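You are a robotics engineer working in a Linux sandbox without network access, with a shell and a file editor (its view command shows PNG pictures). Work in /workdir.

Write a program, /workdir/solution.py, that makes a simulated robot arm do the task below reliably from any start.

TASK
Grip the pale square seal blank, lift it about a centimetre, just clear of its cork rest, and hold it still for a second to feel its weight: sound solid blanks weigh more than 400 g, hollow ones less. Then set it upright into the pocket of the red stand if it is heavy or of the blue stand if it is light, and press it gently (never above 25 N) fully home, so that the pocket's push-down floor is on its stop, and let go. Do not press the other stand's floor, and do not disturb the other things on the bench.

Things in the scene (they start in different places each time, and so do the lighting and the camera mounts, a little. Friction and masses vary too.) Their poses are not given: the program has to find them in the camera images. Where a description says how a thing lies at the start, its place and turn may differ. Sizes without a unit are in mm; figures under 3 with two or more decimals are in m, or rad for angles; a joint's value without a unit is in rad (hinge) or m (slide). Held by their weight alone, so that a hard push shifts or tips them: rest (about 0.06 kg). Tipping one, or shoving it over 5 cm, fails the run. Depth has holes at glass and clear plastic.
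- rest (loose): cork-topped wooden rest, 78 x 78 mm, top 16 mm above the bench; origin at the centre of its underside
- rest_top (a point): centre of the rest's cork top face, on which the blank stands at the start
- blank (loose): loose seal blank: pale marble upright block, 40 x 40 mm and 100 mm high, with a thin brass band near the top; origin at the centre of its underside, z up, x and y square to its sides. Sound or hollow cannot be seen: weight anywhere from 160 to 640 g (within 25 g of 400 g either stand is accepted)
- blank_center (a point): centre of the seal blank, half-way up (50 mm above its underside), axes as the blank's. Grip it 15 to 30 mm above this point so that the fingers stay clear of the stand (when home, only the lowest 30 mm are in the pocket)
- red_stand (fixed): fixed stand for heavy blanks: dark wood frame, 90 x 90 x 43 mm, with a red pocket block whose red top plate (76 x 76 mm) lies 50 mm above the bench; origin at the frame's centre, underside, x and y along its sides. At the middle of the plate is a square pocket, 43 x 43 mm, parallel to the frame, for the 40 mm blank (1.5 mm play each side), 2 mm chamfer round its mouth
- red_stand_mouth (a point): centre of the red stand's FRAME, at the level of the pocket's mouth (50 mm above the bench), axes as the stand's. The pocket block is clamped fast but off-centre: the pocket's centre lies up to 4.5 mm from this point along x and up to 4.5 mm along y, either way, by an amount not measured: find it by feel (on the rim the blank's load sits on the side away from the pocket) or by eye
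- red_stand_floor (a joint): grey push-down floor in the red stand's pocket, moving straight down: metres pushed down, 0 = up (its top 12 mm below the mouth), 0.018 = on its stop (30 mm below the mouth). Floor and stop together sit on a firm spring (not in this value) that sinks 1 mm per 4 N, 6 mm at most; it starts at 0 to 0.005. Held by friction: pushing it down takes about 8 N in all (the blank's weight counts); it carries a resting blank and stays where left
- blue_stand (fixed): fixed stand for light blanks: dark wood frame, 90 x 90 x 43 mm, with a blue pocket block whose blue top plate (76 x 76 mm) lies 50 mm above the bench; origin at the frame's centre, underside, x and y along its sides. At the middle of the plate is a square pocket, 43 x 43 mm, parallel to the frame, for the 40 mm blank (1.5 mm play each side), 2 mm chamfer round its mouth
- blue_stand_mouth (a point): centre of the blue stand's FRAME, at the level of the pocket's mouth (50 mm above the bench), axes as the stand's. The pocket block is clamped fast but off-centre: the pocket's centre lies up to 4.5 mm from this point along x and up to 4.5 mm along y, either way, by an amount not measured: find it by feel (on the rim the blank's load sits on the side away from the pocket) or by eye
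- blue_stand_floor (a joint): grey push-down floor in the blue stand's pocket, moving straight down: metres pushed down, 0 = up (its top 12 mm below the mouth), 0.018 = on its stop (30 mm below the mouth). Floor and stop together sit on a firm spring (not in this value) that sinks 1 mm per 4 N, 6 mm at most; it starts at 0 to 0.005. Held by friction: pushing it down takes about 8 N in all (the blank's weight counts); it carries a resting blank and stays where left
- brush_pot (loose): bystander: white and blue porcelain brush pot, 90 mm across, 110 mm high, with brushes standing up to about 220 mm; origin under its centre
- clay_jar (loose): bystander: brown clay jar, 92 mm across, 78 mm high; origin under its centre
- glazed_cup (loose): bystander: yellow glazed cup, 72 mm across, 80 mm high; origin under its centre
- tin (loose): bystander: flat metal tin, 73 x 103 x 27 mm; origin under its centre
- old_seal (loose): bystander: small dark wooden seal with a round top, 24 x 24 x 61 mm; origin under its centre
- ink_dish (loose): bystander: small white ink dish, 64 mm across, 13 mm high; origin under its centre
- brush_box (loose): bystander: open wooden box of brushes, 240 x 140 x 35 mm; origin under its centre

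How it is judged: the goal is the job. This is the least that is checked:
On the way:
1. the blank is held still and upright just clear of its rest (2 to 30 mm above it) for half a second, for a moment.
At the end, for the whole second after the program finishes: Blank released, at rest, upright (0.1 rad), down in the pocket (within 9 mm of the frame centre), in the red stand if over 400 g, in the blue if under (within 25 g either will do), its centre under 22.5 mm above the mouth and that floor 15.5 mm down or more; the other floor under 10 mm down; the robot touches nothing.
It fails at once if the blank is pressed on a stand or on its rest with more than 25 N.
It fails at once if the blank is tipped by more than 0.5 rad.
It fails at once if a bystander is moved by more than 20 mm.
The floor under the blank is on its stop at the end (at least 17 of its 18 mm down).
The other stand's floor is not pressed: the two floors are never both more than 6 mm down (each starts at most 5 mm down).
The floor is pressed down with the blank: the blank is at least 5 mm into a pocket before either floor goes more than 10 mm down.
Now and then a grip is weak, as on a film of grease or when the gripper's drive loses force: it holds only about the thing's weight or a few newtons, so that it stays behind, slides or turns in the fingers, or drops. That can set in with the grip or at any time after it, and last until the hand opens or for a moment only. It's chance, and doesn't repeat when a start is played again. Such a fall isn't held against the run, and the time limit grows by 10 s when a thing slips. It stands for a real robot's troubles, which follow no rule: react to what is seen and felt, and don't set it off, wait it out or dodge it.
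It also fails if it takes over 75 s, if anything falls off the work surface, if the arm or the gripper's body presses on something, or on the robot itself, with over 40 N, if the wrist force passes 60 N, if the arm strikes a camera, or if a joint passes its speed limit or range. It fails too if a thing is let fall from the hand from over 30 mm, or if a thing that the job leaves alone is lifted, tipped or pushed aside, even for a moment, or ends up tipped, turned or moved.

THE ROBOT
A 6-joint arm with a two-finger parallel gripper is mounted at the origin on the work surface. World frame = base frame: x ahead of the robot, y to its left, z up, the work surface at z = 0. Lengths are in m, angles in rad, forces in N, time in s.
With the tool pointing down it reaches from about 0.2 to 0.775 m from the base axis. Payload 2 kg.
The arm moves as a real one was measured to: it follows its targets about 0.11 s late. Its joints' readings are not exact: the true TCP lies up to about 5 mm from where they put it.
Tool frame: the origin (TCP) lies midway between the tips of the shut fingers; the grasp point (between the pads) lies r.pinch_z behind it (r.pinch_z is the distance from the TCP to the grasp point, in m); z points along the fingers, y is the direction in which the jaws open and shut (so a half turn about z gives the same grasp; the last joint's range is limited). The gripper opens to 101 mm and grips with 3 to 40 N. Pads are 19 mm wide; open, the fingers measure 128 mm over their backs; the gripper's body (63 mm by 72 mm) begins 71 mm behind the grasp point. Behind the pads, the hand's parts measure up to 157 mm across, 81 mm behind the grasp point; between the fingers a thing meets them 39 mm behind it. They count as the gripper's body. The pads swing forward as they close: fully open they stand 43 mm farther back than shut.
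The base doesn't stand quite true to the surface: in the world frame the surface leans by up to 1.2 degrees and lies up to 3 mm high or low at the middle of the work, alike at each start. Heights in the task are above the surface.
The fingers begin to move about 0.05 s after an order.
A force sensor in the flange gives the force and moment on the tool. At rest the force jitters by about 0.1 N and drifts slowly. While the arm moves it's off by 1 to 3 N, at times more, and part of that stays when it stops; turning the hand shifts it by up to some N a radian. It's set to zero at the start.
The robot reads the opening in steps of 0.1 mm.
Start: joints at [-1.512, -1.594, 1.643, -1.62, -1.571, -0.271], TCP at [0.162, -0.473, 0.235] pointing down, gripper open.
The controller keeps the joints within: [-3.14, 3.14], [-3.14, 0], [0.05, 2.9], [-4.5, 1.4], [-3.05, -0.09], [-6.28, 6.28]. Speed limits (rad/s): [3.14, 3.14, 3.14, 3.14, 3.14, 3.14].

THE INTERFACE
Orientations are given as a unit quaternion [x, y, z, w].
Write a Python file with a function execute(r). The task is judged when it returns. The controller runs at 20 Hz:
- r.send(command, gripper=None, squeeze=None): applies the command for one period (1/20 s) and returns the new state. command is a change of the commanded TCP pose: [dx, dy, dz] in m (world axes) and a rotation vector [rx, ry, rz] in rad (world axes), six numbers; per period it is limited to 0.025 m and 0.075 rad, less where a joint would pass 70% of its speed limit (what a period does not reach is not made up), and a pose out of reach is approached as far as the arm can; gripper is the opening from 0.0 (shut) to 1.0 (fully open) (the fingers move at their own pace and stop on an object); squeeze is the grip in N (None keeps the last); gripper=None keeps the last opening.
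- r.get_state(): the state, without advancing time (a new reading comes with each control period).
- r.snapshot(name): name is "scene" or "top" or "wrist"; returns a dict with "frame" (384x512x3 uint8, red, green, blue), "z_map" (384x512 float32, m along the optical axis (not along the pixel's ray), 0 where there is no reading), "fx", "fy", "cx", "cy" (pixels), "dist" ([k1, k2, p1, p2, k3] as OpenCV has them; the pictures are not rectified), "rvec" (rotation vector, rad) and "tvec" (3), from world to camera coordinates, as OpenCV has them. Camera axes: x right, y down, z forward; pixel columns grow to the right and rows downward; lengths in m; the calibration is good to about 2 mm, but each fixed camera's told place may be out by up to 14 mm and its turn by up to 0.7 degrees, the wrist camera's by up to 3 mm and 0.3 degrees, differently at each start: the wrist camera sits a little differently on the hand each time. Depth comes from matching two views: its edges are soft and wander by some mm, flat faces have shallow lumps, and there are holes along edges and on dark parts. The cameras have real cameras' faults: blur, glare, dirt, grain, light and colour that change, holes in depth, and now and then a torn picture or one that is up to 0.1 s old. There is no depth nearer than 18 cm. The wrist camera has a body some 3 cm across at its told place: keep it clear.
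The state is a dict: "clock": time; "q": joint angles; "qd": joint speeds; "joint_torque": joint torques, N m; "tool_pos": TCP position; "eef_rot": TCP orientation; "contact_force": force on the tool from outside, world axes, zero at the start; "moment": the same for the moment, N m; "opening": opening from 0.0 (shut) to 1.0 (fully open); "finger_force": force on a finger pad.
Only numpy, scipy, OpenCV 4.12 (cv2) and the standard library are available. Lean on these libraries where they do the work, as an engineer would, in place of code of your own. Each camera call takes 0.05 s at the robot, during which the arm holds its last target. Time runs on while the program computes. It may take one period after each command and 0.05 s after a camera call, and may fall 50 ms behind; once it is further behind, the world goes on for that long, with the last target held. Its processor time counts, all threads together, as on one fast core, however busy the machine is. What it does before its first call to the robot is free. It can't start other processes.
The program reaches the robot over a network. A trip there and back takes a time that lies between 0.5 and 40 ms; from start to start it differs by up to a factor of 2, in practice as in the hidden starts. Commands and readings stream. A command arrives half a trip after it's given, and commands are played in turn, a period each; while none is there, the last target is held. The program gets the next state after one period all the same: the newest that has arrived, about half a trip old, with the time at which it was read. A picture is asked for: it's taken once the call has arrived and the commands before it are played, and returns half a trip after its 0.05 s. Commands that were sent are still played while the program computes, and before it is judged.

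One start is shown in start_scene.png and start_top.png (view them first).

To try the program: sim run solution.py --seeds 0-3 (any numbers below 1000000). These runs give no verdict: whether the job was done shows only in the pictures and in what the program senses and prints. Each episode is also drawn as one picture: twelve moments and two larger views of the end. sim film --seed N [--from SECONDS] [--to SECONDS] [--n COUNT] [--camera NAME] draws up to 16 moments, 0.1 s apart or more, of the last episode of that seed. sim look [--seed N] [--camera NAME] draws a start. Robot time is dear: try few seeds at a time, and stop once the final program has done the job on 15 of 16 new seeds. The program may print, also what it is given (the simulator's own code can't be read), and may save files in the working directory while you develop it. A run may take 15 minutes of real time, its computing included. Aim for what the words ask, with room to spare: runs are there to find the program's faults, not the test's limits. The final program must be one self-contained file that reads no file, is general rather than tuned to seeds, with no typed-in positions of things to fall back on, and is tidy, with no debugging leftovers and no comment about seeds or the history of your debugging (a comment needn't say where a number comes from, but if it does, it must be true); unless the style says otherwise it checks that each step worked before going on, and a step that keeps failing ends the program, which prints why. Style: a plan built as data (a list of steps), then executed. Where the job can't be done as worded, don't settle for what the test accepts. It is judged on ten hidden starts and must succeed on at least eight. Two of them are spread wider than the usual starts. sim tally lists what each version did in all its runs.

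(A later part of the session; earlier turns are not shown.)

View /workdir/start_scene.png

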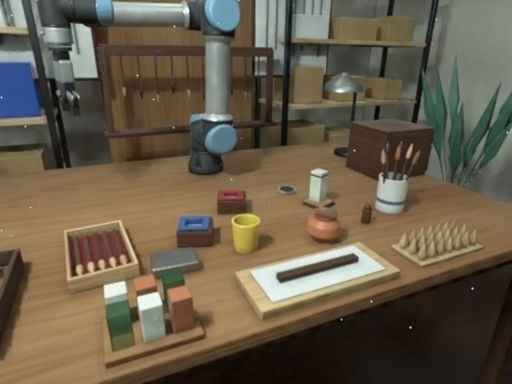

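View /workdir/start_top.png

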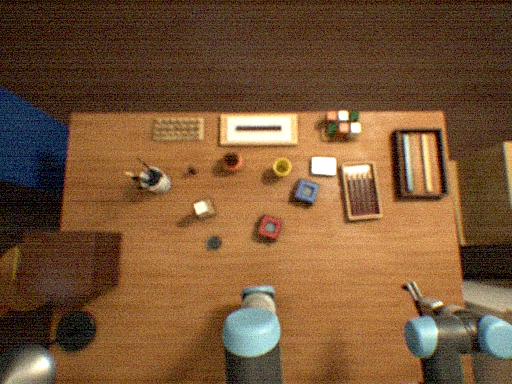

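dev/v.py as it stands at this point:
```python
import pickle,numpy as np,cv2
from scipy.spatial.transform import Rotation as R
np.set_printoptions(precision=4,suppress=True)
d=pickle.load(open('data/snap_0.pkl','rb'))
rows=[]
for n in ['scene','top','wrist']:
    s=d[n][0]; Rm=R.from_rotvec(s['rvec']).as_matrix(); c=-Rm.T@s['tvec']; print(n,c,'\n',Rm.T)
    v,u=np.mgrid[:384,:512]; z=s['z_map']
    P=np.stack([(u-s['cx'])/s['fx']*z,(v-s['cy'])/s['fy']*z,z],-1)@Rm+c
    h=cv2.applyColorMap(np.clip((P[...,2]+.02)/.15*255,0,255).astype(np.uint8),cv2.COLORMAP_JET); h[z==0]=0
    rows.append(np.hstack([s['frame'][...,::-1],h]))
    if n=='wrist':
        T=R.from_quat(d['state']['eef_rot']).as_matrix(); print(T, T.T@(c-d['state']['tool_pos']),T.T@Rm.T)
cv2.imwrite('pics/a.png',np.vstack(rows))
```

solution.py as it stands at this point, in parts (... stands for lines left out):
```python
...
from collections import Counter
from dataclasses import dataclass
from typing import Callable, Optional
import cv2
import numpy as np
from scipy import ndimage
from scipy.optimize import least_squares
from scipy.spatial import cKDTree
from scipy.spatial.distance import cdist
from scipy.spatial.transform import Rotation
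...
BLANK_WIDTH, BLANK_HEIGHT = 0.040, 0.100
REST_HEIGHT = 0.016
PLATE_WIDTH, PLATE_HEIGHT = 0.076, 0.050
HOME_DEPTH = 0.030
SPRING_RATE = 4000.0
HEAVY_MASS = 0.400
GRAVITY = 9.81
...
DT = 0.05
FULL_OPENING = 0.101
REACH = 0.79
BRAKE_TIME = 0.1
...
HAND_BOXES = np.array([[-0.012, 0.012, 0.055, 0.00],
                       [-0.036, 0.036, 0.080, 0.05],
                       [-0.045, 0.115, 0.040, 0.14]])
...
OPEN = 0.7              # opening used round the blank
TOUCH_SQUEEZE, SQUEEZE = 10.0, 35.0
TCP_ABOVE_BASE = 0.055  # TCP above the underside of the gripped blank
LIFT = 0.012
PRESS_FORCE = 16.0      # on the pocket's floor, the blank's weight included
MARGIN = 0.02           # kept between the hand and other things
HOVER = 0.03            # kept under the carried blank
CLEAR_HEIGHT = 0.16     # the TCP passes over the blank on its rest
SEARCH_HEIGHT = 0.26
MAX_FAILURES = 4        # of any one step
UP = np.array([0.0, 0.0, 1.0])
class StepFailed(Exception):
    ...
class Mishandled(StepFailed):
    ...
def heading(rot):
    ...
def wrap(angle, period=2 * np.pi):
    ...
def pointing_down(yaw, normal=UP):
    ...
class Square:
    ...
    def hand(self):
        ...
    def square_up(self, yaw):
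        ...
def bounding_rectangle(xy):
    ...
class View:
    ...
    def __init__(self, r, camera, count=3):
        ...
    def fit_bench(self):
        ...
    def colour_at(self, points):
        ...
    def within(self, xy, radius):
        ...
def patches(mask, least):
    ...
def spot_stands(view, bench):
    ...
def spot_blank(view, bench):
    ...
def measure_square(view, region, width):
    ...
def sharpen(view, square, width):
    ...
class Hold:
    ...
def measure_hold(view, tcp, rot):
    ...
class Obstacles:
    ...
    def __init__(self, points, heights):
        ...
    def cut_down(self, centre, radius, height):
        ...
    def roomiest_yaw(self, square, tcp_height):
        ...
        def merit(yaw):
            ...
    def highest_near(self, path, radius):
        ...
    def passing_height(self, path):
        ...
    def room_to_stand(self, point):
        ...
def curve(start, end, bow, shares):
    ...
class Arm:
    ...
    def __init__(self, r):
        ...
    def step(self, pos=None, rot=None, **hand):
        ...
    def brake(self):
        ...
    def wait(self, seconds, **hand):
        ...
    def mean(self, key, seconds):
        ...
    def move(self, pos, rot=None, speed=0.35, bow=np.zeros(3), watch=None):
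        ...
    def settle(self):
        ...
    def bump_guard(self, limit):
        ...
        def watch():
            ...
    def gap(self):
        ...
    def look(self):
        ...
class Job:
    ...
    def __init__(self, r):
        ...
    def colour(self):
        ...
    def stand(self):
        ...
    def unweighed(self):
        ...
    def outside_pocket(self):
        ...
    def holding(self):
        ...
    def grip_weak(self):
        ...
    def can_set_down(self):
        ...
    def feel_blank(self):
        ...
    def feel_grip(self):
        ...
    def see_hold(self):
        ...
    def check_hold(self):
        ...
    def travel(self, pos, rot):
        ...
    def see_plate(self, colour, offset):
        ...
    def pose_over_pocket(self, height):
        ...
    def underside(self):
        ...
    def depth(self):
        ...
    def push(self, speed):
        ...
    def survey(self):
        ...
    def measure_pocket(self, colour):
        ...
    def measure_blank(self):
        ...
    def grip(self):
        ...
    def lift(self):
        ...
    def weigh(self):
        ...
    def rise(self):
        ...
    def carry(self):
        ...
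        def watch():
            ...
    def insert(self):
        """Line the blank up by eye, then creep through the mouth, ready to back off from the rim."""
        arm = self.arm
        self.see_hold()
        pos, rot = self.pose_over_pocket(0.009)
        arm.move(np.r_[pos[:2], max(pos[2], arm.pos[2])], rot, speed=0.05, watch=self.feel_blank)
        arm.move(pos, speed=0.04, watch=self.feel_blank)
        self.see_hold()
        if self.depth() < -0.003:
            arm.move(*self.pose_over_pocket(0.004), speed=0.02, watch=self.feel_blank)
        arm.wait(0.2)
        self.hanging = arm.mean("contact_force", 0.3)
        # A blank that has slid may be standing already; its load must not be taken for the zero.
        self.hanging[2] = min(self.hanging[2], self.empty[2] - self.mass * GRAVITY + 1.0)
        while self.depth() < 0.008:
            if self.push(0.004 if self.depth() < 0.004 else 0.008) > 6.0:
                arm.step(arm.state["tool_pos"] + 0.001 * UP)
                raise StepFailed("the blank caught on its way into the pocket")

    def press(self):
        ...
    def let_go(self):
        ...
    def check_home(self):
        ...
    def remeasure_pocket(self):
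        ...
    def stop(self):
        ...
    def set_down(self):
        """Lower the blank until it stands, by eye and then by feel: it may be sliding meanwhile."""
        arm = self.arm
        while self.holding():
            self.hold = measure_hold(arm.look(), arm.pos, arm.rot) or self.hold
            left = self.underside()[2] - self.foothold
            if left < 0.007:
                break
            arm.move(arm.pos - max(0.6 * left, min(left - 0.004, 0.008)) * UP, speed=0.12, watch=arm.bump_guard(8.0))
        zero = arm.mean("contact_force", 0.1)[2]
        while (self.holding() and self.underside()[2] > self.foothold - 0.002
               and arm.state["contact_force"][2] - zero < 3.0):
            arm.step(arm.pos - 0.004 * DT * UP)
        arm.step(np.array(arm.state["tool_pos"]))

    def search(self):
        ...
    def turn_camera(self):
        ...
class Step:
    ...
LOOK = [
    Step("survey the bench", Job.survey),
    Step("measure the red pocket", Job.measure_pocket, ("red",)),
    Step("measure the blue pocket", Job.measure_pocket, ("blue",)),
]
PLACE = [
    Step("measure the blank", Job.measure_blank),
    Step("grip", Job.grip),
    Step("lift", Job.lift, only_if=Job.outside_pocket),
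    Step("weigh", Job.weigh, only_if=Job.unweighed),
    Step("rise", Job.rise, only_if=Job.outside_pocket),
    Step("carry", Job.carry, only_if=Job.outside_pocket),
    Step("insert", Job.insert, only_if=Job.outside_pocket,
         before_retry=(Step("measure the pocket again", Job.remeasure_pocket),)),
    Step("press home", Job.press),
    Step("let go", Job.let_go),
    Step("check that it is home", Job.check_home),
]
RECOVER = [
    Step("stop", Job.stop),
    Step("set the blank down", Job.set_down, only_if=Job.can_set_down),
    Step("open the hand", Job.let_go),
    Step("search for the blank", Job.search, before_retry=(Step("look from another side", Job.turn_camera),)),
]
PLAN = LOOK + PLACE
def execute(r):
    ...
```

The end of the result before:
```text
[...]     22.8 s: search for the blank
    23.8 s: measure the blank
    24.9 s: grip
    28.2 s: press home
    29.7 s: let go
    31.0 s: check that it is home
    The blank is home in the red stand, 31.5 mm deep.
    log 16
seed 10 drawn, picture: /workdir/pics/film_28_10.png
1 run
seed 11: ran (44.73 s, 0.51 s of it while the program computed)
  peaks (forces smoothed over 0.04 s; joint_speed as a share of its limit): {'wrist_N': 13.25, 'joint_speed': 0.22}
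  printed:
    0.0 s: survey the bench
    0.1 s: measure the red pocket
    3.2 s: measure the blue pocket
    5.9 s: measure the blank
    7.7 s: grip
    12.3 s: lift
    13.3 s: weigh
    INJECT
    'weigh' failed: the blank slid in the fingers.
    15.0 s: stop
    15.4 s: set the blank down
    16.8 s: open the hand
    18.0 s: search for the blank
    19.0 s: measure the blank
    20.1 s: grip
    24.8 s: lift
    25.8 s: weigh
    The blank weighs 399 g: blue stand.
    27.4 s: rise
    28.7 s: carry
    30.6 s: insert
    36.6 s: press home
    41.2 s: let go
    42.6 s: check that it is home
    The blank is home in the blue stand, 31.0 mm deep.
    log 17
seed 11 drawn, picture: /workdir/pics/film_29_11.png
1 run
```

```bash
cd /workdir; sim film --seed 9 --from 19.2 --to 20.8 --n 16 --camera wrist
```

View /workdir/pics/film_27_9.png

```text
picture: /workdir/pics/part_0_9.png
```

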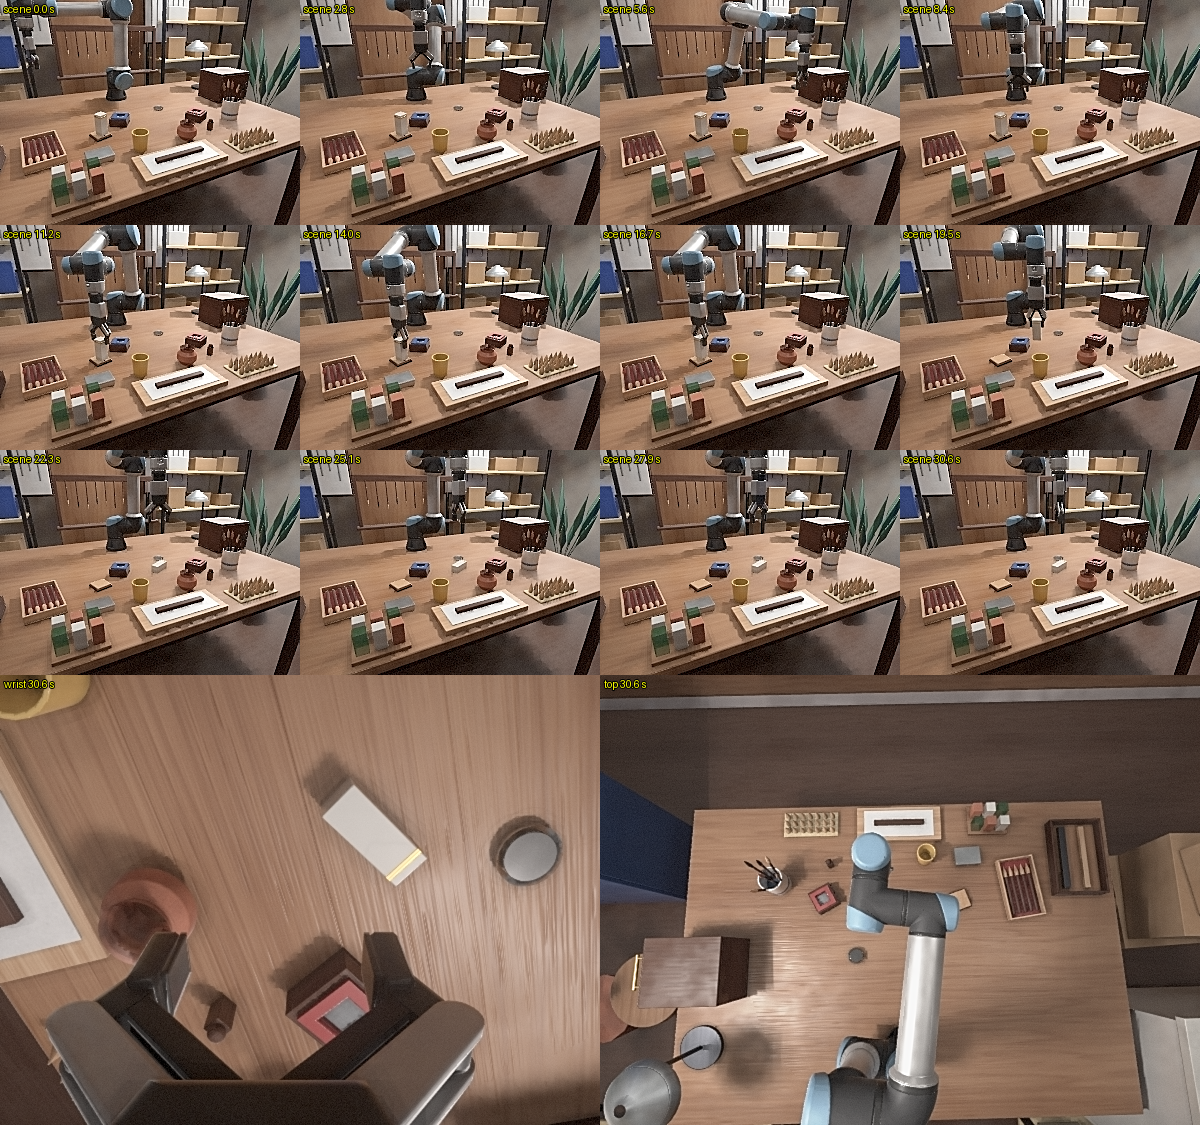

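```bash
cd /workdir; sed -n 1,400p solution.py; awk 'length>120{print FILENAME": "FNR}' solution.py; grep -n "print(" solution.py
```

```text
"""Weigh the seal blank and press it home in the red (heavy) or blue (light) stand.

The job is the list PLAN at the end of this file; execute() works through it.
The overhead camera finds things roughly and the wrist camera measures them. The pocket
and the held blank are measured by the same camera at the same hand yaw, so the error of
the camera's mount cancels.
"""
from collections import Counter
from dataclasses import dataclass
from typing import Callable, Optional

import cv2
import numpy as np
from scipy import ndimage
from scipy.optimize import least_squares
from scipy.spatial import cKDTree
from scipy.spatial.distance import cdist
from scipy.spatial.transform import Rotation

# Sizes of things (m) and the weight that divides heavy from light (kg).
BLANK_WIDTH, BLANK_HEIGHT = 0.040, 0.100
REST_HEIGHT = 0.016
PLATE_WIDTH, PLATE_HEIGHT = 0.076, 0.050
HOME_DEPTH = 0.030
SPRING_RATE = 4000.0
HEAVY_MASS = 0.400
GRAVITY = 9.81

# The robot.
DT = 0.05
FULL_OPENING = 0.101
REACH = 0.79
BRAKE_TIME = 0.1
# Boxes round the fingers, the knuckles and the camera, in the tool frame:
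# x from, x to, half width in y, height of the underside above the TCP.
HAND_BOXES = np.array([[-0.012, 0.012, 0.055, 0.00],
                       [-0.036, 0.036, 0.080, 0.05],
                       [-0.045, 0.115, 0.040, 0.14]])

# Choices.
OPEN = 0.7              # opening used round the blank
TOUCH_SQUEEZE, SQUEEZE = 10.0, 35.0
TCP_ABOVE_BASE = 0.055  # TCP above the underside of the gripped blank
LIFT = 0.012
PRESS_FORCE = 16.0      # on the pocket's floor, the blank's weight included
MARGIN = 0.02           # kept between the hand and other things
HOVER = 0.03            # kept under the carried blank
CLEAR_HEIGHT = 0.16     # the TCP passes over the blank on its rest
SEARCH_HEIGHT = 0.26
MAX_FAILURES = 4        # of any one step

UP = np.array([0.0, 0.0, 1.0])


class StepFailed(Exception):
    """A step's own check found that it did not work."""


class Mishandled(StepFailed):
    """The blank is not where or how it should be: it has to be found and gripped afresh."""


# ---------------------------------------------------------------- geometry

def heading(rot):
    """Yaw of a frame's x axis."""
    x = rot.apply([1.0, 0.0, 0.0])
    return np.arctan2(x[1], x[0])


def wrap(angle, period=2 * np.pi):
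    return (angle + period / 2) % period - period / 2


def pointing_down(yaw, normal=UP):
    """Tool orientation at a yaw, its fingers square to a surface."""
    lean = Rotation.from_rotvec(np.cross(UP, normal))
    return lean * Rotation.from_euler("z", yaw) * Rotation.from_euler("x", np.pi)


@dataclass
class Square:
    """A level square face: the top of the blank or a stand's plate."""
    centre: np.ndarray
    yaw: float
    normal: np.ndarray

    def hand(self):
        return pointing_down(self.yaw, self.normal)

    def square_up(self, yaw):
        """Of the four equivalent yaws, take the one nearest to that given."""
        self.yaw = yaw + wrap(self.yaw - yaw, np.pi / 2)
        return self


def bounding_rectangle(xy):
    """Centre, side lengths and yaw of the least rectangle round some points."""
    centre, sides, angle = cv2.minAreaRect((xy * 1000).astype(np.float32))
    return np.array(centre) / 1000, np.array(sides) / 1000, np.radians(angle)


# ---------------------------------------------------------------- vision

class View:
    """The median of several pictures from a camera at rest, as points in the world."""

    def __init__(self, r, camera, count=3):
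        shots = [r.snapshot(camera) for _ in range(count)]
        self.shot = shot = shots[-1]
        self.frame = np.median([s["frame"] for s in shots], axis=0).astype(np.float32)
        depths = np.sort([s["z_map"] for s in shots], axis=0)
        holes = (depths == 0).sum(axis=0)
        middle = np.minimum([(holes + count - 1) // 2, (holes + count) // 2], count - 1)
        depth = np.take_along_axis(depths, middle, axis=0).mean(axis=0)
        self.valid = depth > 0
        v, u = np.indices(depth.shape)
        rays = np.dstack([(u - shot["cx"]) / shot["fx"], (v - shot["cy"]) / shot["fy"], np.ones(u.shape)])
        self.to_camera = Rotation.from_rotvec(shot["rvec"]).as_matrix()
        self.eye = -shot["tvec"] @ self.to_camera
        self.points = (rays * depth[..., None] - shot["tvec"]) @ self.to_camera

    def fit_bench(self):
        """Fit the bench's plane; sets its normal and every pixel's height above it."""
        points = self.points[::4, ::4][self.valid[::4, ::4]]
        points = points[np.abs(points[:, 2]) < 0.04]
        if len(points) < 300:
            raise StepFailed("too little of the bench is in view")
        terms = np.c_[points[:, :2], np.ones(len(points))]
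        counts, edges = np.histogram(points[:, 2], bins=20, range=(-0.04, 0.04))
        plane = np.array([0.0, 0.0, edges[counts.argmax()] + 0.002])
        for band in (0.008, 0.005, 0.004, 0.003, 0.002, 0.002):
            near = np.abs(points[:, 2] - terms @ plane) < band
            plane = np.linalg.lstsq(terms[near], points[near, 2], rcond=None)[0]
        self.normal = np.r_[-plane[:2], 1.0] / np.linalg.norm(np.r_[plane[:2], 1.0])
        self.height = np.where(self.valid, self.points[..., 2] - self.points[..., :2] @ plane[:2] - plane[2], -1.0)
        return self

    def colour_at(self, points):
        """Colours at a 2-D array of world points."""
        p = points @ self.to_camera.T + self.shot["tvec"]
        u = p[..., 0] / p[..., 2] * self.shot["fx"] + self.shot["cx"]
        v = p[..., 1] / p[..., 2] * self.shot["fy"] + self.shot["cy"]
        return cv2.remap(self.frame, u.astype(np.float32), v.astype(np.float32), cv2.INTER_LINEAR)

    def within(self, xy, radius):
        return self.valid & (np.linalg.norm(self.points[..., :2] - xy[:2], axis=-1) < radius)


def patches(mask, least):
    """The connected parts of a mask with at least so many pixels, largest first."""
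    closed = cv2.morphologyEx(mask.astype(np.uint8), cv2.MORPH_CLOSE, np.ones((3, 3), np.uint8))
    opened = cv2.morphologyEx(closed, cv2.MORPH_OPEN, np.ones((3, 3), np.uint8))
    _, labels, stats, _ = cv2.connectedComponentsWithStats(opened)
    areas = stats[1:, cv2.CC_STAT_AREA]
    return [mask & (labels == i + 1) for i in np.argsort(-areas) if areas[i] >= least]


def spot_stands(view, bench):
    """From overhead: the two rings of plate height round a lower floor, told apart by colour."""
    raised = bench & (view.height > 0.02)
    points, height, colour = view.points[raised], view.height[raised], view.frame[raised]
    on_plate = np.abs(height - PLATE_HEIGHT + 0.002) < 0.007
    plates, floors = cKDTree(points[on_plate, :2]), cKDTree(points[(height < 0.043), :2])
    spots = floors.data[floors.query_ball_point(floors.data, 0.012, return_length=True) > 12]
    score = (plates.query_ball_point(spots, 0.042, return_length=True)
             - 2 * plates.query_ball_point(spots, 0.018, return_length=True))
    found = []
    for _ in range(2):
        if not len(score) or score.max() < 100:
            raise StepFailed("two stands are not in view")
        spot = spots[score.argmax()]
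        score[np.linalg.norm(spots - spot, axis=1) < 0.08] = 0
        centre, _, yaw = bounding_rectangle(plates.data[plates.query_ball_point(spot, 0.062)])
        ring = plates.query_ball_point(spot, 0.038)
        red, _, blue = colour[on_plate][ring].mean(axis=0)
        level = np.median(points[on_plate][ring, 2])
        found.append((red / (red + blue), Square(np.r_[centre, level], yaw, UP)))
    found.sort(key=lambda pair: pair[0])
    return {"blue": found[0][1], "red": found[1][1]}


def spot_blank(view, bench):
    """From overhead: a small flat top at the blank's height, with nothing tall round it."""
    tops = view.points[bench & (np.abs(view.height - REST_HEIGHT - BLANK_HEIGHT) < 0.008)]
    if not len(tops):
        raise StepFailed("the blank is not in view")
    flat = cKDTree(tops[:, :2])
    tall = cKDTree(view.points[view.valid & (view.height > 0.09)][:, :2])
    around = (tall.query_ball_point(flat.data, 0.06, return_length=True)
              - tall.query_ball_point(flat.data, 0.035, return_length=True))
    score = flat.query_ball_point(flat.data, 0.02, return_length=True) - around
    if score.max() < 30:
        raise StepFailed("the blank is not in view")
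    face = tops[flat.query_ball_point(flat.data[score.argmax()], 0.035)]
    centre, _, yaw = bounding_rectangle(face[:, :2])
    return Square(np.r_[centre, np.median(face[:, 2])], yaw, UP)


def measure_square(view, region, width):
    """Find the highest level square face of a width in a region of a wrist view, or None."""
    for level in np.arange(0.18, 0.03, -0.003):
        band = region & (np.abs(view.height - level) < 0.003)
        if band.sum() < 600:
            continue
        level = np.median(view.height[band])
        for patch in patches(region & (np.abs(view.height - level) < 0.0025), 600):
            face = view.points[patch]
            centre, sides, yaw = bounding_rectangle(face[:, :2])
            if np.abs(sides - width).max() < 0.007:
                z = np.median(face[:, 2] + (face[:, :2] - centre) @ view.normal[:2])
                return sharpen(view, Square(np.r_[centre, z], yaw, view.normal), width)
    return None


def sharpen(view, square, width):
    """Refine a square found in depth by its four edges in the colour picture."""
    along = np.linspace(-0.38, 0.38, 15) * width
    across = np.arange(-0.004, 0.003, 0.0001)
    terms, offsets = [], []
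    for side in range(4):
        out, tangent, _ = pointing_down(square.yaw + side * np.pi / 2, square.normal).as_matrix().T
        grid = square.centre + along[:, None, None] * tangent + (width / 2 + across)[None, :, None] * out
        colours = ndimage.gaussian_filter1d(view.colour_at(grid), 0.7, axis=0)
        change = np.linalg.norm(colours - colours[:, :10].mean(axis=1, keepdims=True), axis=-1)
        offsets.append(across[ndimage.gaussian_filter1d(change, 4, axis=1, order=1).argmax(axis=1)])
        terms.append(np.c_[np.tile(out[:2], (len(along), 1)), along, np.ones(len(along))])
    terms, offsets = np.vstack(terms), np.concatenate(offsets)
    fit = least_squares(lambda x: (terms @ x - offsets) * 1000, np.zeros(4), loss="cauchy", f_scale=0.3)
    if np.median(np.abs(fit.fun)) > 0.5:
        return square
    return Square(square.centre + np.r_[fit.x[:2], 0.0], square.yaw + fit.x[2], square.normal)


@dataclass
class Hold:
    """How the blank sits in the hand."""
    base: np.ndarray  # centre of its underside, tool frame
    swing: float      # its turn about the jaw axis


def measure_hold(view, tcp, rot):
    """Measure the held blank by the side that faces the wrist camera; None if it is not there."""
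    x, y, z = np.moveaxis((view.points - tcp) @ rot.as_matrix(), -1, 0)
    strip = view.valid & (np.abs(y) < 0.013) & (z > 0.005)
    upper = strip & (z < 0.04) & (np.abs(x - BLANK_WIDTH / 2) < 0.04)
    if upper.sum() < 150:
        return None
    xs, zs = x[upper], z[upper]
    offset, slope = least_squares(lambda p: (p[0] + p[1] * zs - xs) * 1000, [np.median(xs), 0.0],
                                  loss="cauchy", f_scale=0.5).x

    # Follow the side down, row by row, to where the depth leaves its plane.
    start = int(np.percentile(np.nonzero(upper)[0], 15))
    rows = [v for v in range(start, 0, -1) if strip[v].sum() > 5][:60]
    if len(rows) < 10:
        return None
    row_x, row_z = np.array([[np.median(x[v, strip[v]]), np.median(z[v, strip[v]])] for v in rows]).T
    eye_x, _, eye_z = rot.inv().apply(view.eye - tcp)
    ray = (row_x - eye_x) / (row_z - eye_z)
    plane_z = (offset - eye_x + ray * eye_z) / (ray - slope)
    behind = row_z - plane_z
    off_plane = np.abs(behind) > 0.0025
    edge = np.argmax(off_plane[:-1] & off_plane[1:])
    if behind[edge] < 0:  # it stands on something
        bottom = row_z[edge]
    else:                 # the edge is half-way through the blurred step in depth
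        blur = slice(max(edge - 1, 0), edge + 4)
        step = np.maximum.accumulate(behind[blur])
        bottom = np.interp(step[-1] / 2, step, plane_z[blur])
    bottom = max(bottom, TCP_ABOVE_BASE - 0.002)  # a hanging blank slides only downwards

    on_plane = view.valid & (np.abs(x - offset - slope * z) < 0.0015)
    face = on_plane & (np.abs(y) < 0.028) & (z > 0.012) & (z < bottom - 0.003)
    if face.sum() < 300:
        return None
    middle = np.percentile(y[face], [3, 97]).mean()
    swing = np.arctan(slope)
    lower_edge = np.array([offset + slope * bottom, middle, bottom])
    return Hold(lower_edge - BLANK_WIDTH / 2 * np.array([np.cos(swing), 0.0, -np.sin(swing)]), swing)


class Obstacles:
    """What stands on the bench, as the highest point in each square centimetre."""

    def __init__(self, points, heights):
        order = np.argsort(-heights)
        _, first = np.unique(np.round(points[order, :2] / 0.01), axis=0, return_index=True)
        self.xy, self.height = points[order[first], :2], heights[order[first]]

    def cut_down(self, centre, radius, height):
        near = np.linalg.norm(self.xy - centre[:2], axis=1) < radius
        self.height[near] = np.minimum(self.height[near], height)

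    def roomiest_yaw(self, square, tcp_height):
        """The yaw, square to a face, at which the hand has most room; camera outward if it can be."""
        others = np.linalg.norm(self.xy - square.centre[:2], axis=1) > 0.035
        offsets, heights = self.xy[others] - square.centre[:2], self.height[others]
        outward = np.arctan2(square.centre[1], square.centre[0])

        def merit(yaw):
            x = offsets @ [np.cos(yaw), np.sin(yaw)]
            y = offsets @ [-np.sin(yaw), np.cos(yaw)]
            room = min(np.linalg.norm(np.maximum([np.maximum(x0 - x, x - x1), np.abs(y) - half,
                                                  tcp_height + under - heights], 0), axis=0).min()
                       for x0, x1, half, under in HAND_BOXES)
            return min(room, 0.035) - 0.004 * abs(yaw - outward)

        return max(outward + wrap(square.yaw - outward + np.arange(4) * np.pi / 2), key=merit)

    def highest_near(self, path, radius):
        return self.height[(cdist(self.xy, path[:, :2]) < radius).any(axis=1)].max(initial=0.0)

    def passing_height(self, path):
        """The TCP height at which the hand clears everything along a path, at any yaw."""
        return MARGIN + max(self.highest_near(path, np.hypot(x1, half) + MARGIN) - under
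                            for _, x1, half, under in HAND_BOXES)

    def room_to_stand(self, point):
        """Whether the blank can be set on the bench at a point and gripped again."""
        return self.highest_near(point[None], 0.05) == 0 and self.passing_height(point[None]) < MARGIN + TCP_ABOVE_BASE


# ---------------------------------------------------------------- the arm

def curve(start, end, bow, shares):
    """Points on the way from start to end, pushed aside by the vector bow half-way."""
    s = np.asarray(shares)[:, None]
    return start + s * (end - start) + 4 * s * (1 - s) * bow


class Arm:
    """Keeps the commanded pose and moves it smoothly."""

    def __init__(self, r):
        self.r = r
        self.state = r.get_state()
        self.pos = np.array(self.state["tool_pos"])
        self.rot = Rotation.from_quat(self.state["eef_rot"])
        self.velocity = np.zeros(3)

    def step(self, pos=None, rot=None, **hand):
        pos = self.pos if pos is None else pos
        rot = self.rot if rot is None else rot
        self.state = self.r.send(np.r_[pos - self.pos, (rot * self.rot.inv()).as_rotvec()], **hand)
        self.velocity = (pos - self.pos) / DT
        self.pos, self.rot = pos, rot
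        return self.state

    def brake(self):
        """Come smoothly to a stop, BRAKE_TIME times the present velocity further on."""
        velocity = self.velocity
        for share in np.linspace(1, 0, round(2 * BRAKE_TIME / DT) + 2)[1:]:
            self.step(self.pos + share * velocity * DT)

    def wait(self, seconds, **hand):
        return [self.step(**hand) for _ in range(round(seconds / DT))]

    def mean(self, key, seconds):
        return np.mean([state[key] for state in self.wait(seconds)], axis=0)

    def move(self, pos, rot=None, speed=0.35, bow=np.zeros(3), watch=None):
        """Move with a sinusoidal speed profile; watch() is called each period and may raise."""
        start, start_rot = self.pos, self.rot
        turn = np.zeros(3) if rot is None else (rot * start_rot.inv()).as_rotvec()
        sweep = wrap(np.arctan2(pos[1], pos[0]) - np.arctan2(start[1], start[0]))
        if np.linalg.norm(turn) > 1.0:  # go whichever way round asks less of the last joint
            turn = min(turn, turn * (1 - 2 * np.pi / np.linalg.norm(turn)),
                       key=lambda t: abs(sweep - t[2]) + 10 * (abs(self.state["q"][5] + sweep - t[2]) > 5.0))
        angle = max(np.linalg.norm(turn), 0.75 * abs(sweep - turn[2]))
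        length = np.linalg.norm(pos - start) + 2 * np.linalg.norm(bow)
        if length < 1e-4 and angle < 1e-3:
            return
        seconds = max(np.pi / 2 * length / speed, np.pi / 2 * angle / 1.3, 0.3, 2 * np.sqrt(length))
        periods = int(np.ceil(seconds / DT))
        shares = 0.5 - 0.5 * np.cos(np.pi * np.arange(1, periods + 1) / periods)
        for share, point in zip(shares, curve(start, pos, bow, shares)):
            self.step(point, Rotation.from_rotvec(share * turn) * start_rot)
            if watch:
                watch()

    def settle(self):
        """Let the arm come to rest, and make up anything that the controller left out."""
        self.wait(0.3)
        pos, rot = np.array(self.state["tool_pos"]), Rotation.from_quat(self.state["eef_rot"])
        if np.linalg.norm(pos - self.pos) > 0.001 or (rot * self.rot.inv()).magnitude() > 0.005:
            goal, goal_rot = self.pos, self.rot
            self.wait(0.2)
            self.pos, self.rot = np.array(self.state["tool_pos"]), Rotation.from_quat(self.state["eef_rot"])
            self.move(goal, goal_rot)
            self.wait(0.3)

    def bump_guard(self, limit):
        """A watch that backs off and fails if the hand is pushed up by more than a limit."""
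        zero = self.state["contact_force"][2]

        def watch():
            if self.state["contact_force"][2] - zero > limit:
                self.step(self.state["tool_pos"] + 0.002 * UP)
                raise Mishandled("the hand met something on its way down")
603:        print(f"The blank weighs {mass * 1000:.0f} g: {self.colour} stand.")
691:        print(f"The blank is home in the {self.colour} stand, {depth * 1000:.1f} mm deep.")
782:        print(f"{job.arm.state['clock']:.1f} s: {step.name}")
788:                print(f"Giving up: '{step.name}' keeps failing: {why}.")
790:            print(f"'{step.name}' failed: {why}.")
```

```bash
cd /workdir; python3 - <<'E'
import pickle,glob
print({(n,tuple(x['dist'])) for f in glob.glob('data/run*.pkl') for n,_,x in pickle.load(open(f,'rb'))[1]})
s=open('solution.py').read()
def rep(a,b):
    global s
    assert s.count(a)==1,a
    s=s.replace(a,b)
rep('''    def wait(self, seconds''','''    def back_off(self, distance):
        """Drop what is left of the way down and retreat a little from where the arm is."""
        self.step(self.state["tool_pos"] + distance * UP)
        self.velocity = np.zeros(3)

    def wait(self, seconds''')
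rep('self.step(self.state["tool_pos"] + 0.002 * UP)','self.back_off(0.002)')
rep('arm.step(arm.state["tool_pos"] + 0.001 * UP)','arm.back_off(0.001)')
rep('arm.step(np.array(arm.state["tool_pos"]))','arm.back_off(0.0)')
rep('''The median of several pictures from a camera at rest, as points in the world."""''','''The median of several pictures from a distortion-free camera at rest, as points in the world."""''')
rep("REACH = 0.79\nBRAKE_TIME = 0.1\n","REACH = 0.79\n")
rep("SEARCH_HEIGHT = 0.26\n","SEARCH_HEIGHT = 0.26\nBRAKE_TIME = 0.1\n")
open('solution.py','w').write(s)
E
sim run solution.py --seeds 100-107 | grep -E "^seed.*(ran|stop)|peaks|fail|weighs|is home in|Giv|Error"
```

```text
{('top', (np.float64(0.0), np.float64(0.0), np.float64(0.0), np.float64(0.0), np.float64(0.0))), ('wrist', (np.float64(0.0), np.float64(0.0), np.float64(0.0), np.float64(0.0), np.float64(0.0)))}
seed 100: ran (33.52 s, 0.05 s of it while the program computed)
  peaks (forces smoothed over 0.04 s; joint_speed as a share of its limit): {'wrist_N': 14.42, 'joint_speed': 0.56}
    The blank weighs 323 g: blue stand.
    The blank is home in the blue stand, 30.8 mm deep.
seed 101: ran (33.31 s, 0.06 s of it while the program computed)
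  peaks (forces smoothed over 0.04 s; joint_speed as a share of its limit): {'wrist_N': 14.87, 'joint_speed': 0.26}
    The blank weighs 281 g: blue stand.
    The blank is home in the blue stand, 30.8 mm deep.
seed 102: ran (30.91 s)
  peaks (forces smoothed over 0.04 s; joint_speed as a share of its limit): {'wrist_N': 15.31, 'joint_speed': 0.22}
    The blank weighs 188 g: blue stand.
    The blank is home in the blue stand, 30.7 mm deep.
seed 103: ran (43.46 s, 0.05 s of it while the program computed)
  peaks (forces smoothed over 0.04 s; joint_speed as a share of its limit): {'wrist_N': 13.8, 'joint_speed': 0.26}
    'lift' failed: the grip has gone weak.
    The blank weighs 344 g: blue stand.
    The blank is home in the blue stand, 30.9 mm deep.
seed 104: ran (33.23 s)
  peaks (forces smoothed over 0.04 s; joint_speed as a share of its limit): {'wrist_N': 11.58, 'joint_speed': 0.3}
    The blank weighs 633 g: red stand.
    The blank is home in the red stand, 31.7 mm deep.
seed 105: ran (34.53 s)
  peaks (forces smoothed over 0.04 s; joint_speed as a share of its limit): {'wrist_N': 14.32, 'joint_speed': 0.27}
    The blank weighs 344 g: blue stand.
    The blank is home in the blue stand, 30.7 mm deep.
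seed 106: ran (37.83 s, 0.05 s of it while the program computed)
  peaks (forces smoothed over 0.04 s; joint_speed as a share of its limit): {'wrist_N': 14.96, 'joint_speed': 0.27}
    The blank weighs 205 g: blue stand.
    The blank is home in the blue stand, 30.9 mm deep.
seed 107: ran (32.15 s)
  peaks (forces smoothed over 0.04 s; joint_speed as a share of its limit): {'wrist_N': 16.04, 'joint_speed': 0.31}
    The blank weighs 275 g: blue stand.
    The blank is home in the blue stand, 30.8 mm deep.
```

```bash
cd /workdir; sim run solution.py --seeds 108-115 | grep -E "^seed.*(ran|stop)|peaks|fail|weighs|is home in|Giv|Error"; sim tally; python3 - <<'E'
import cv2,glob,numpy as np,os
I=[]
for s in range(100,116):
    f=max(glob.glob(f'pics/film_*_{s}.png'),key=os.path.getmtime); im=cv2.imread(f)
    t=np.hstack([cv2.resize(im[675:,120:480],(240,300)),cv2.resize(im[780:1000,700:1060],(300,300))]); cv2.putText(t,str(s),(5,290),0,.7,(255,255,255),2); I.append(t)
cv2.imwrite('pics/a.png',np.vstack([np.hstack(I[i:i+4]) for i in range(0,16,4)]))
E
```

View /workdir/pics/a.png

```text
seed 108: ran (33.07 s)
  peaks (forces smoothed over 0.04 s; joint_speed as a share of its limit): {'wrist_N': 10.75, 'joint_speed': 0.3}
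    The blank weighs 602 g: red stand.
    The blank is home in the red stand, 31.5 mm deep.
seed 109: ran (31.9 s)
  peaks (forces smoothed over 0.04 s; joint_speed as a share of its limit): {'wrist_N': 11.23, 'joint_speed': 0.27}
    The blank weighs 586 g: red stand.
    The blank is home in the red stand, 31.3 mm deep.
seed 110: ran (34.96 s, 0.05 s of it while the program computed)
  peaks (forces smoothed over 0.04 s; joint_speed as a share of its limit): {'wrist_N': 10.96, 'joint_speed': 0.29}
    The blank weighs 558 g: red stand.
    The blank is home in the red stand, 31.3 mm deep.
seed 111: ran (35.04 s, 0.05 s of it while the program computed)
  peaks (forces smoothed over 0.04 s; joint_speed as a share of its limit): {'wrist_N': 11.45, 'joint_speed': 0.26}
    The blank weighs 605 g: red stand.
    The blank is home in the red stand, 31.6 mm deep.
seed 112: ran (33.43 s)
  peaks (forces smoothed over 0.04 s; joint_speed as a share of its limit): {'wrist_N': 13.14, 'joint_speed': 0.21}
    The blank weighs 394 g: blue stand.
    The blank is home in the blue stand, 31.1 mm deep.
seed 113: ran (33.77 s)
  peaks (forces smoothed over 0.04 s; joint_speed as a share of its limit): {'wrist_N': 11.49, 'joint_speed': 0.24}
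    The blank weighs 528 g: red stand.
    The blank is home in the red stand, 31.3 mm deep.
seed 114: ran (33.2 s)
  peaks (forces smoothed over 0.04 s; joint_speed as a share of its limit): {'wrist_N': 14.32, 'joint_speed': 0.26}
    The blank weighs 270 g: blue stand.
    The blank is home in the blue stand, 30.7 mm deep.
seed 115: ran (31.05 s)
  peaks (forces smoothed over 0.04 s; joint_speed as a share of its limit): {'wrist_N': 14.81, 'joint_speed': 0.34}
    The blank weighs 291 g: blue stand.
    The blank is home in the blue stand, 30.7 mm deep.
version 1, dev/snap.py: 8 runs, on seeds 0-7; peak wrist force 0 N, highest fall 0 mm, largest shift of a thing to be left alone 0 mm
version 2, dev/e1.py: 2 runs, on seeds 0-1; peak wrist force 7 N, highest fall 0 mm, largest shift of a thing to be left alone 0 mm
version 3, dev/s.py: 2 runs, on seeds 2-3; peak wrist force 14 N, highest fall 0 mm, largest shift of a thing to be left alone 0 mm
version 4, dev/s.py: 6 runs, on seeds 4-9; peak wrist force 17 N, highest fall 0 mm, largest shift of a thing to be left alone 0 mm
version 5, dev/s1.py: 1 runs, on seeds 7; peak wrist force 16 N, highest fall 0 mm, largest shift of a thing to be left alone 0 mm
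version 6, dev/s2.py: 1 runs, on seeds 6; peak wrist force 13 N, highest fall 0 mm, largest shift of a thing to be left alone 0 mm
version 7, dev/s3.py: 1 runs, on seeds 9; peak wrist force 12 N, highest fall 0 mm, largest shift of a thing to be left alone 0 mm
version 8, dev/s1.py: 5 runs, on seeds 6,10-13; peak wrist force 7 N, highest fall 0 mm, largest shift of a thing to be left alone 0 mm
version 9, dev/s1.py: 1 runs, on seeds 9; peak wrist force 6 N, highest fall 70 mm, largest shift of a thing to be left alone 0 mm
version 10, dev/s2.py: 1 runs, on seeds 10; peak wrist force 11 N, highest fall 32 mm, largest shift of a thing to be left alone 0 mm
version 11, dev/s3.py: 1 runs, on seeds 11; peak wrist force 13 N, highest fall 3 mm, largest shift of a thing to be left alone 0 mm
version 12, solution.py as it stands: 16 runs, on seeds 100-115; peak wrist force 16 N, highest fall 0 mm, largest shift of a thing to be left alone 0 mm
```

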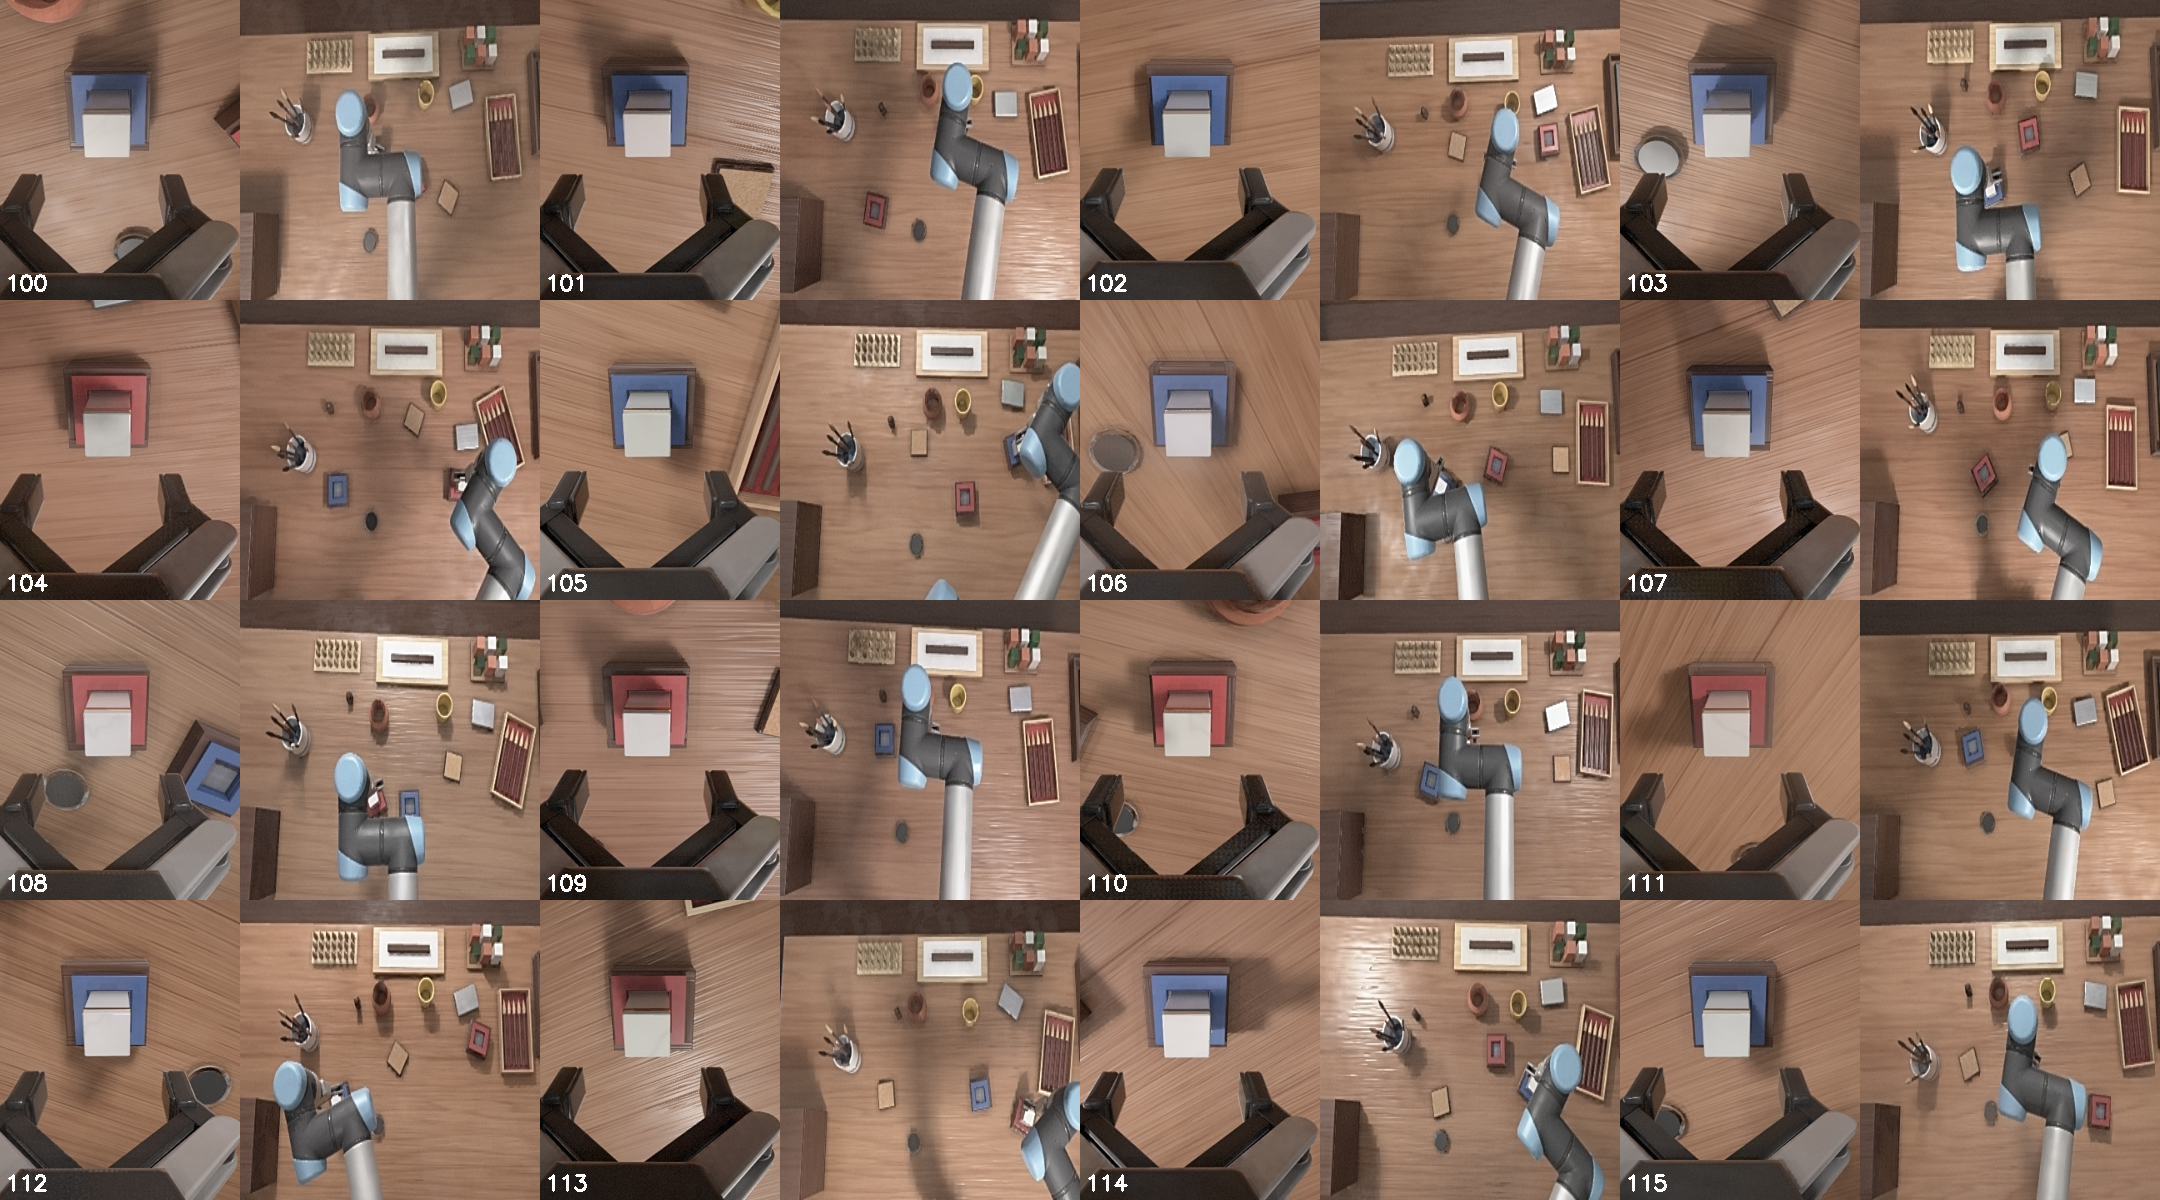

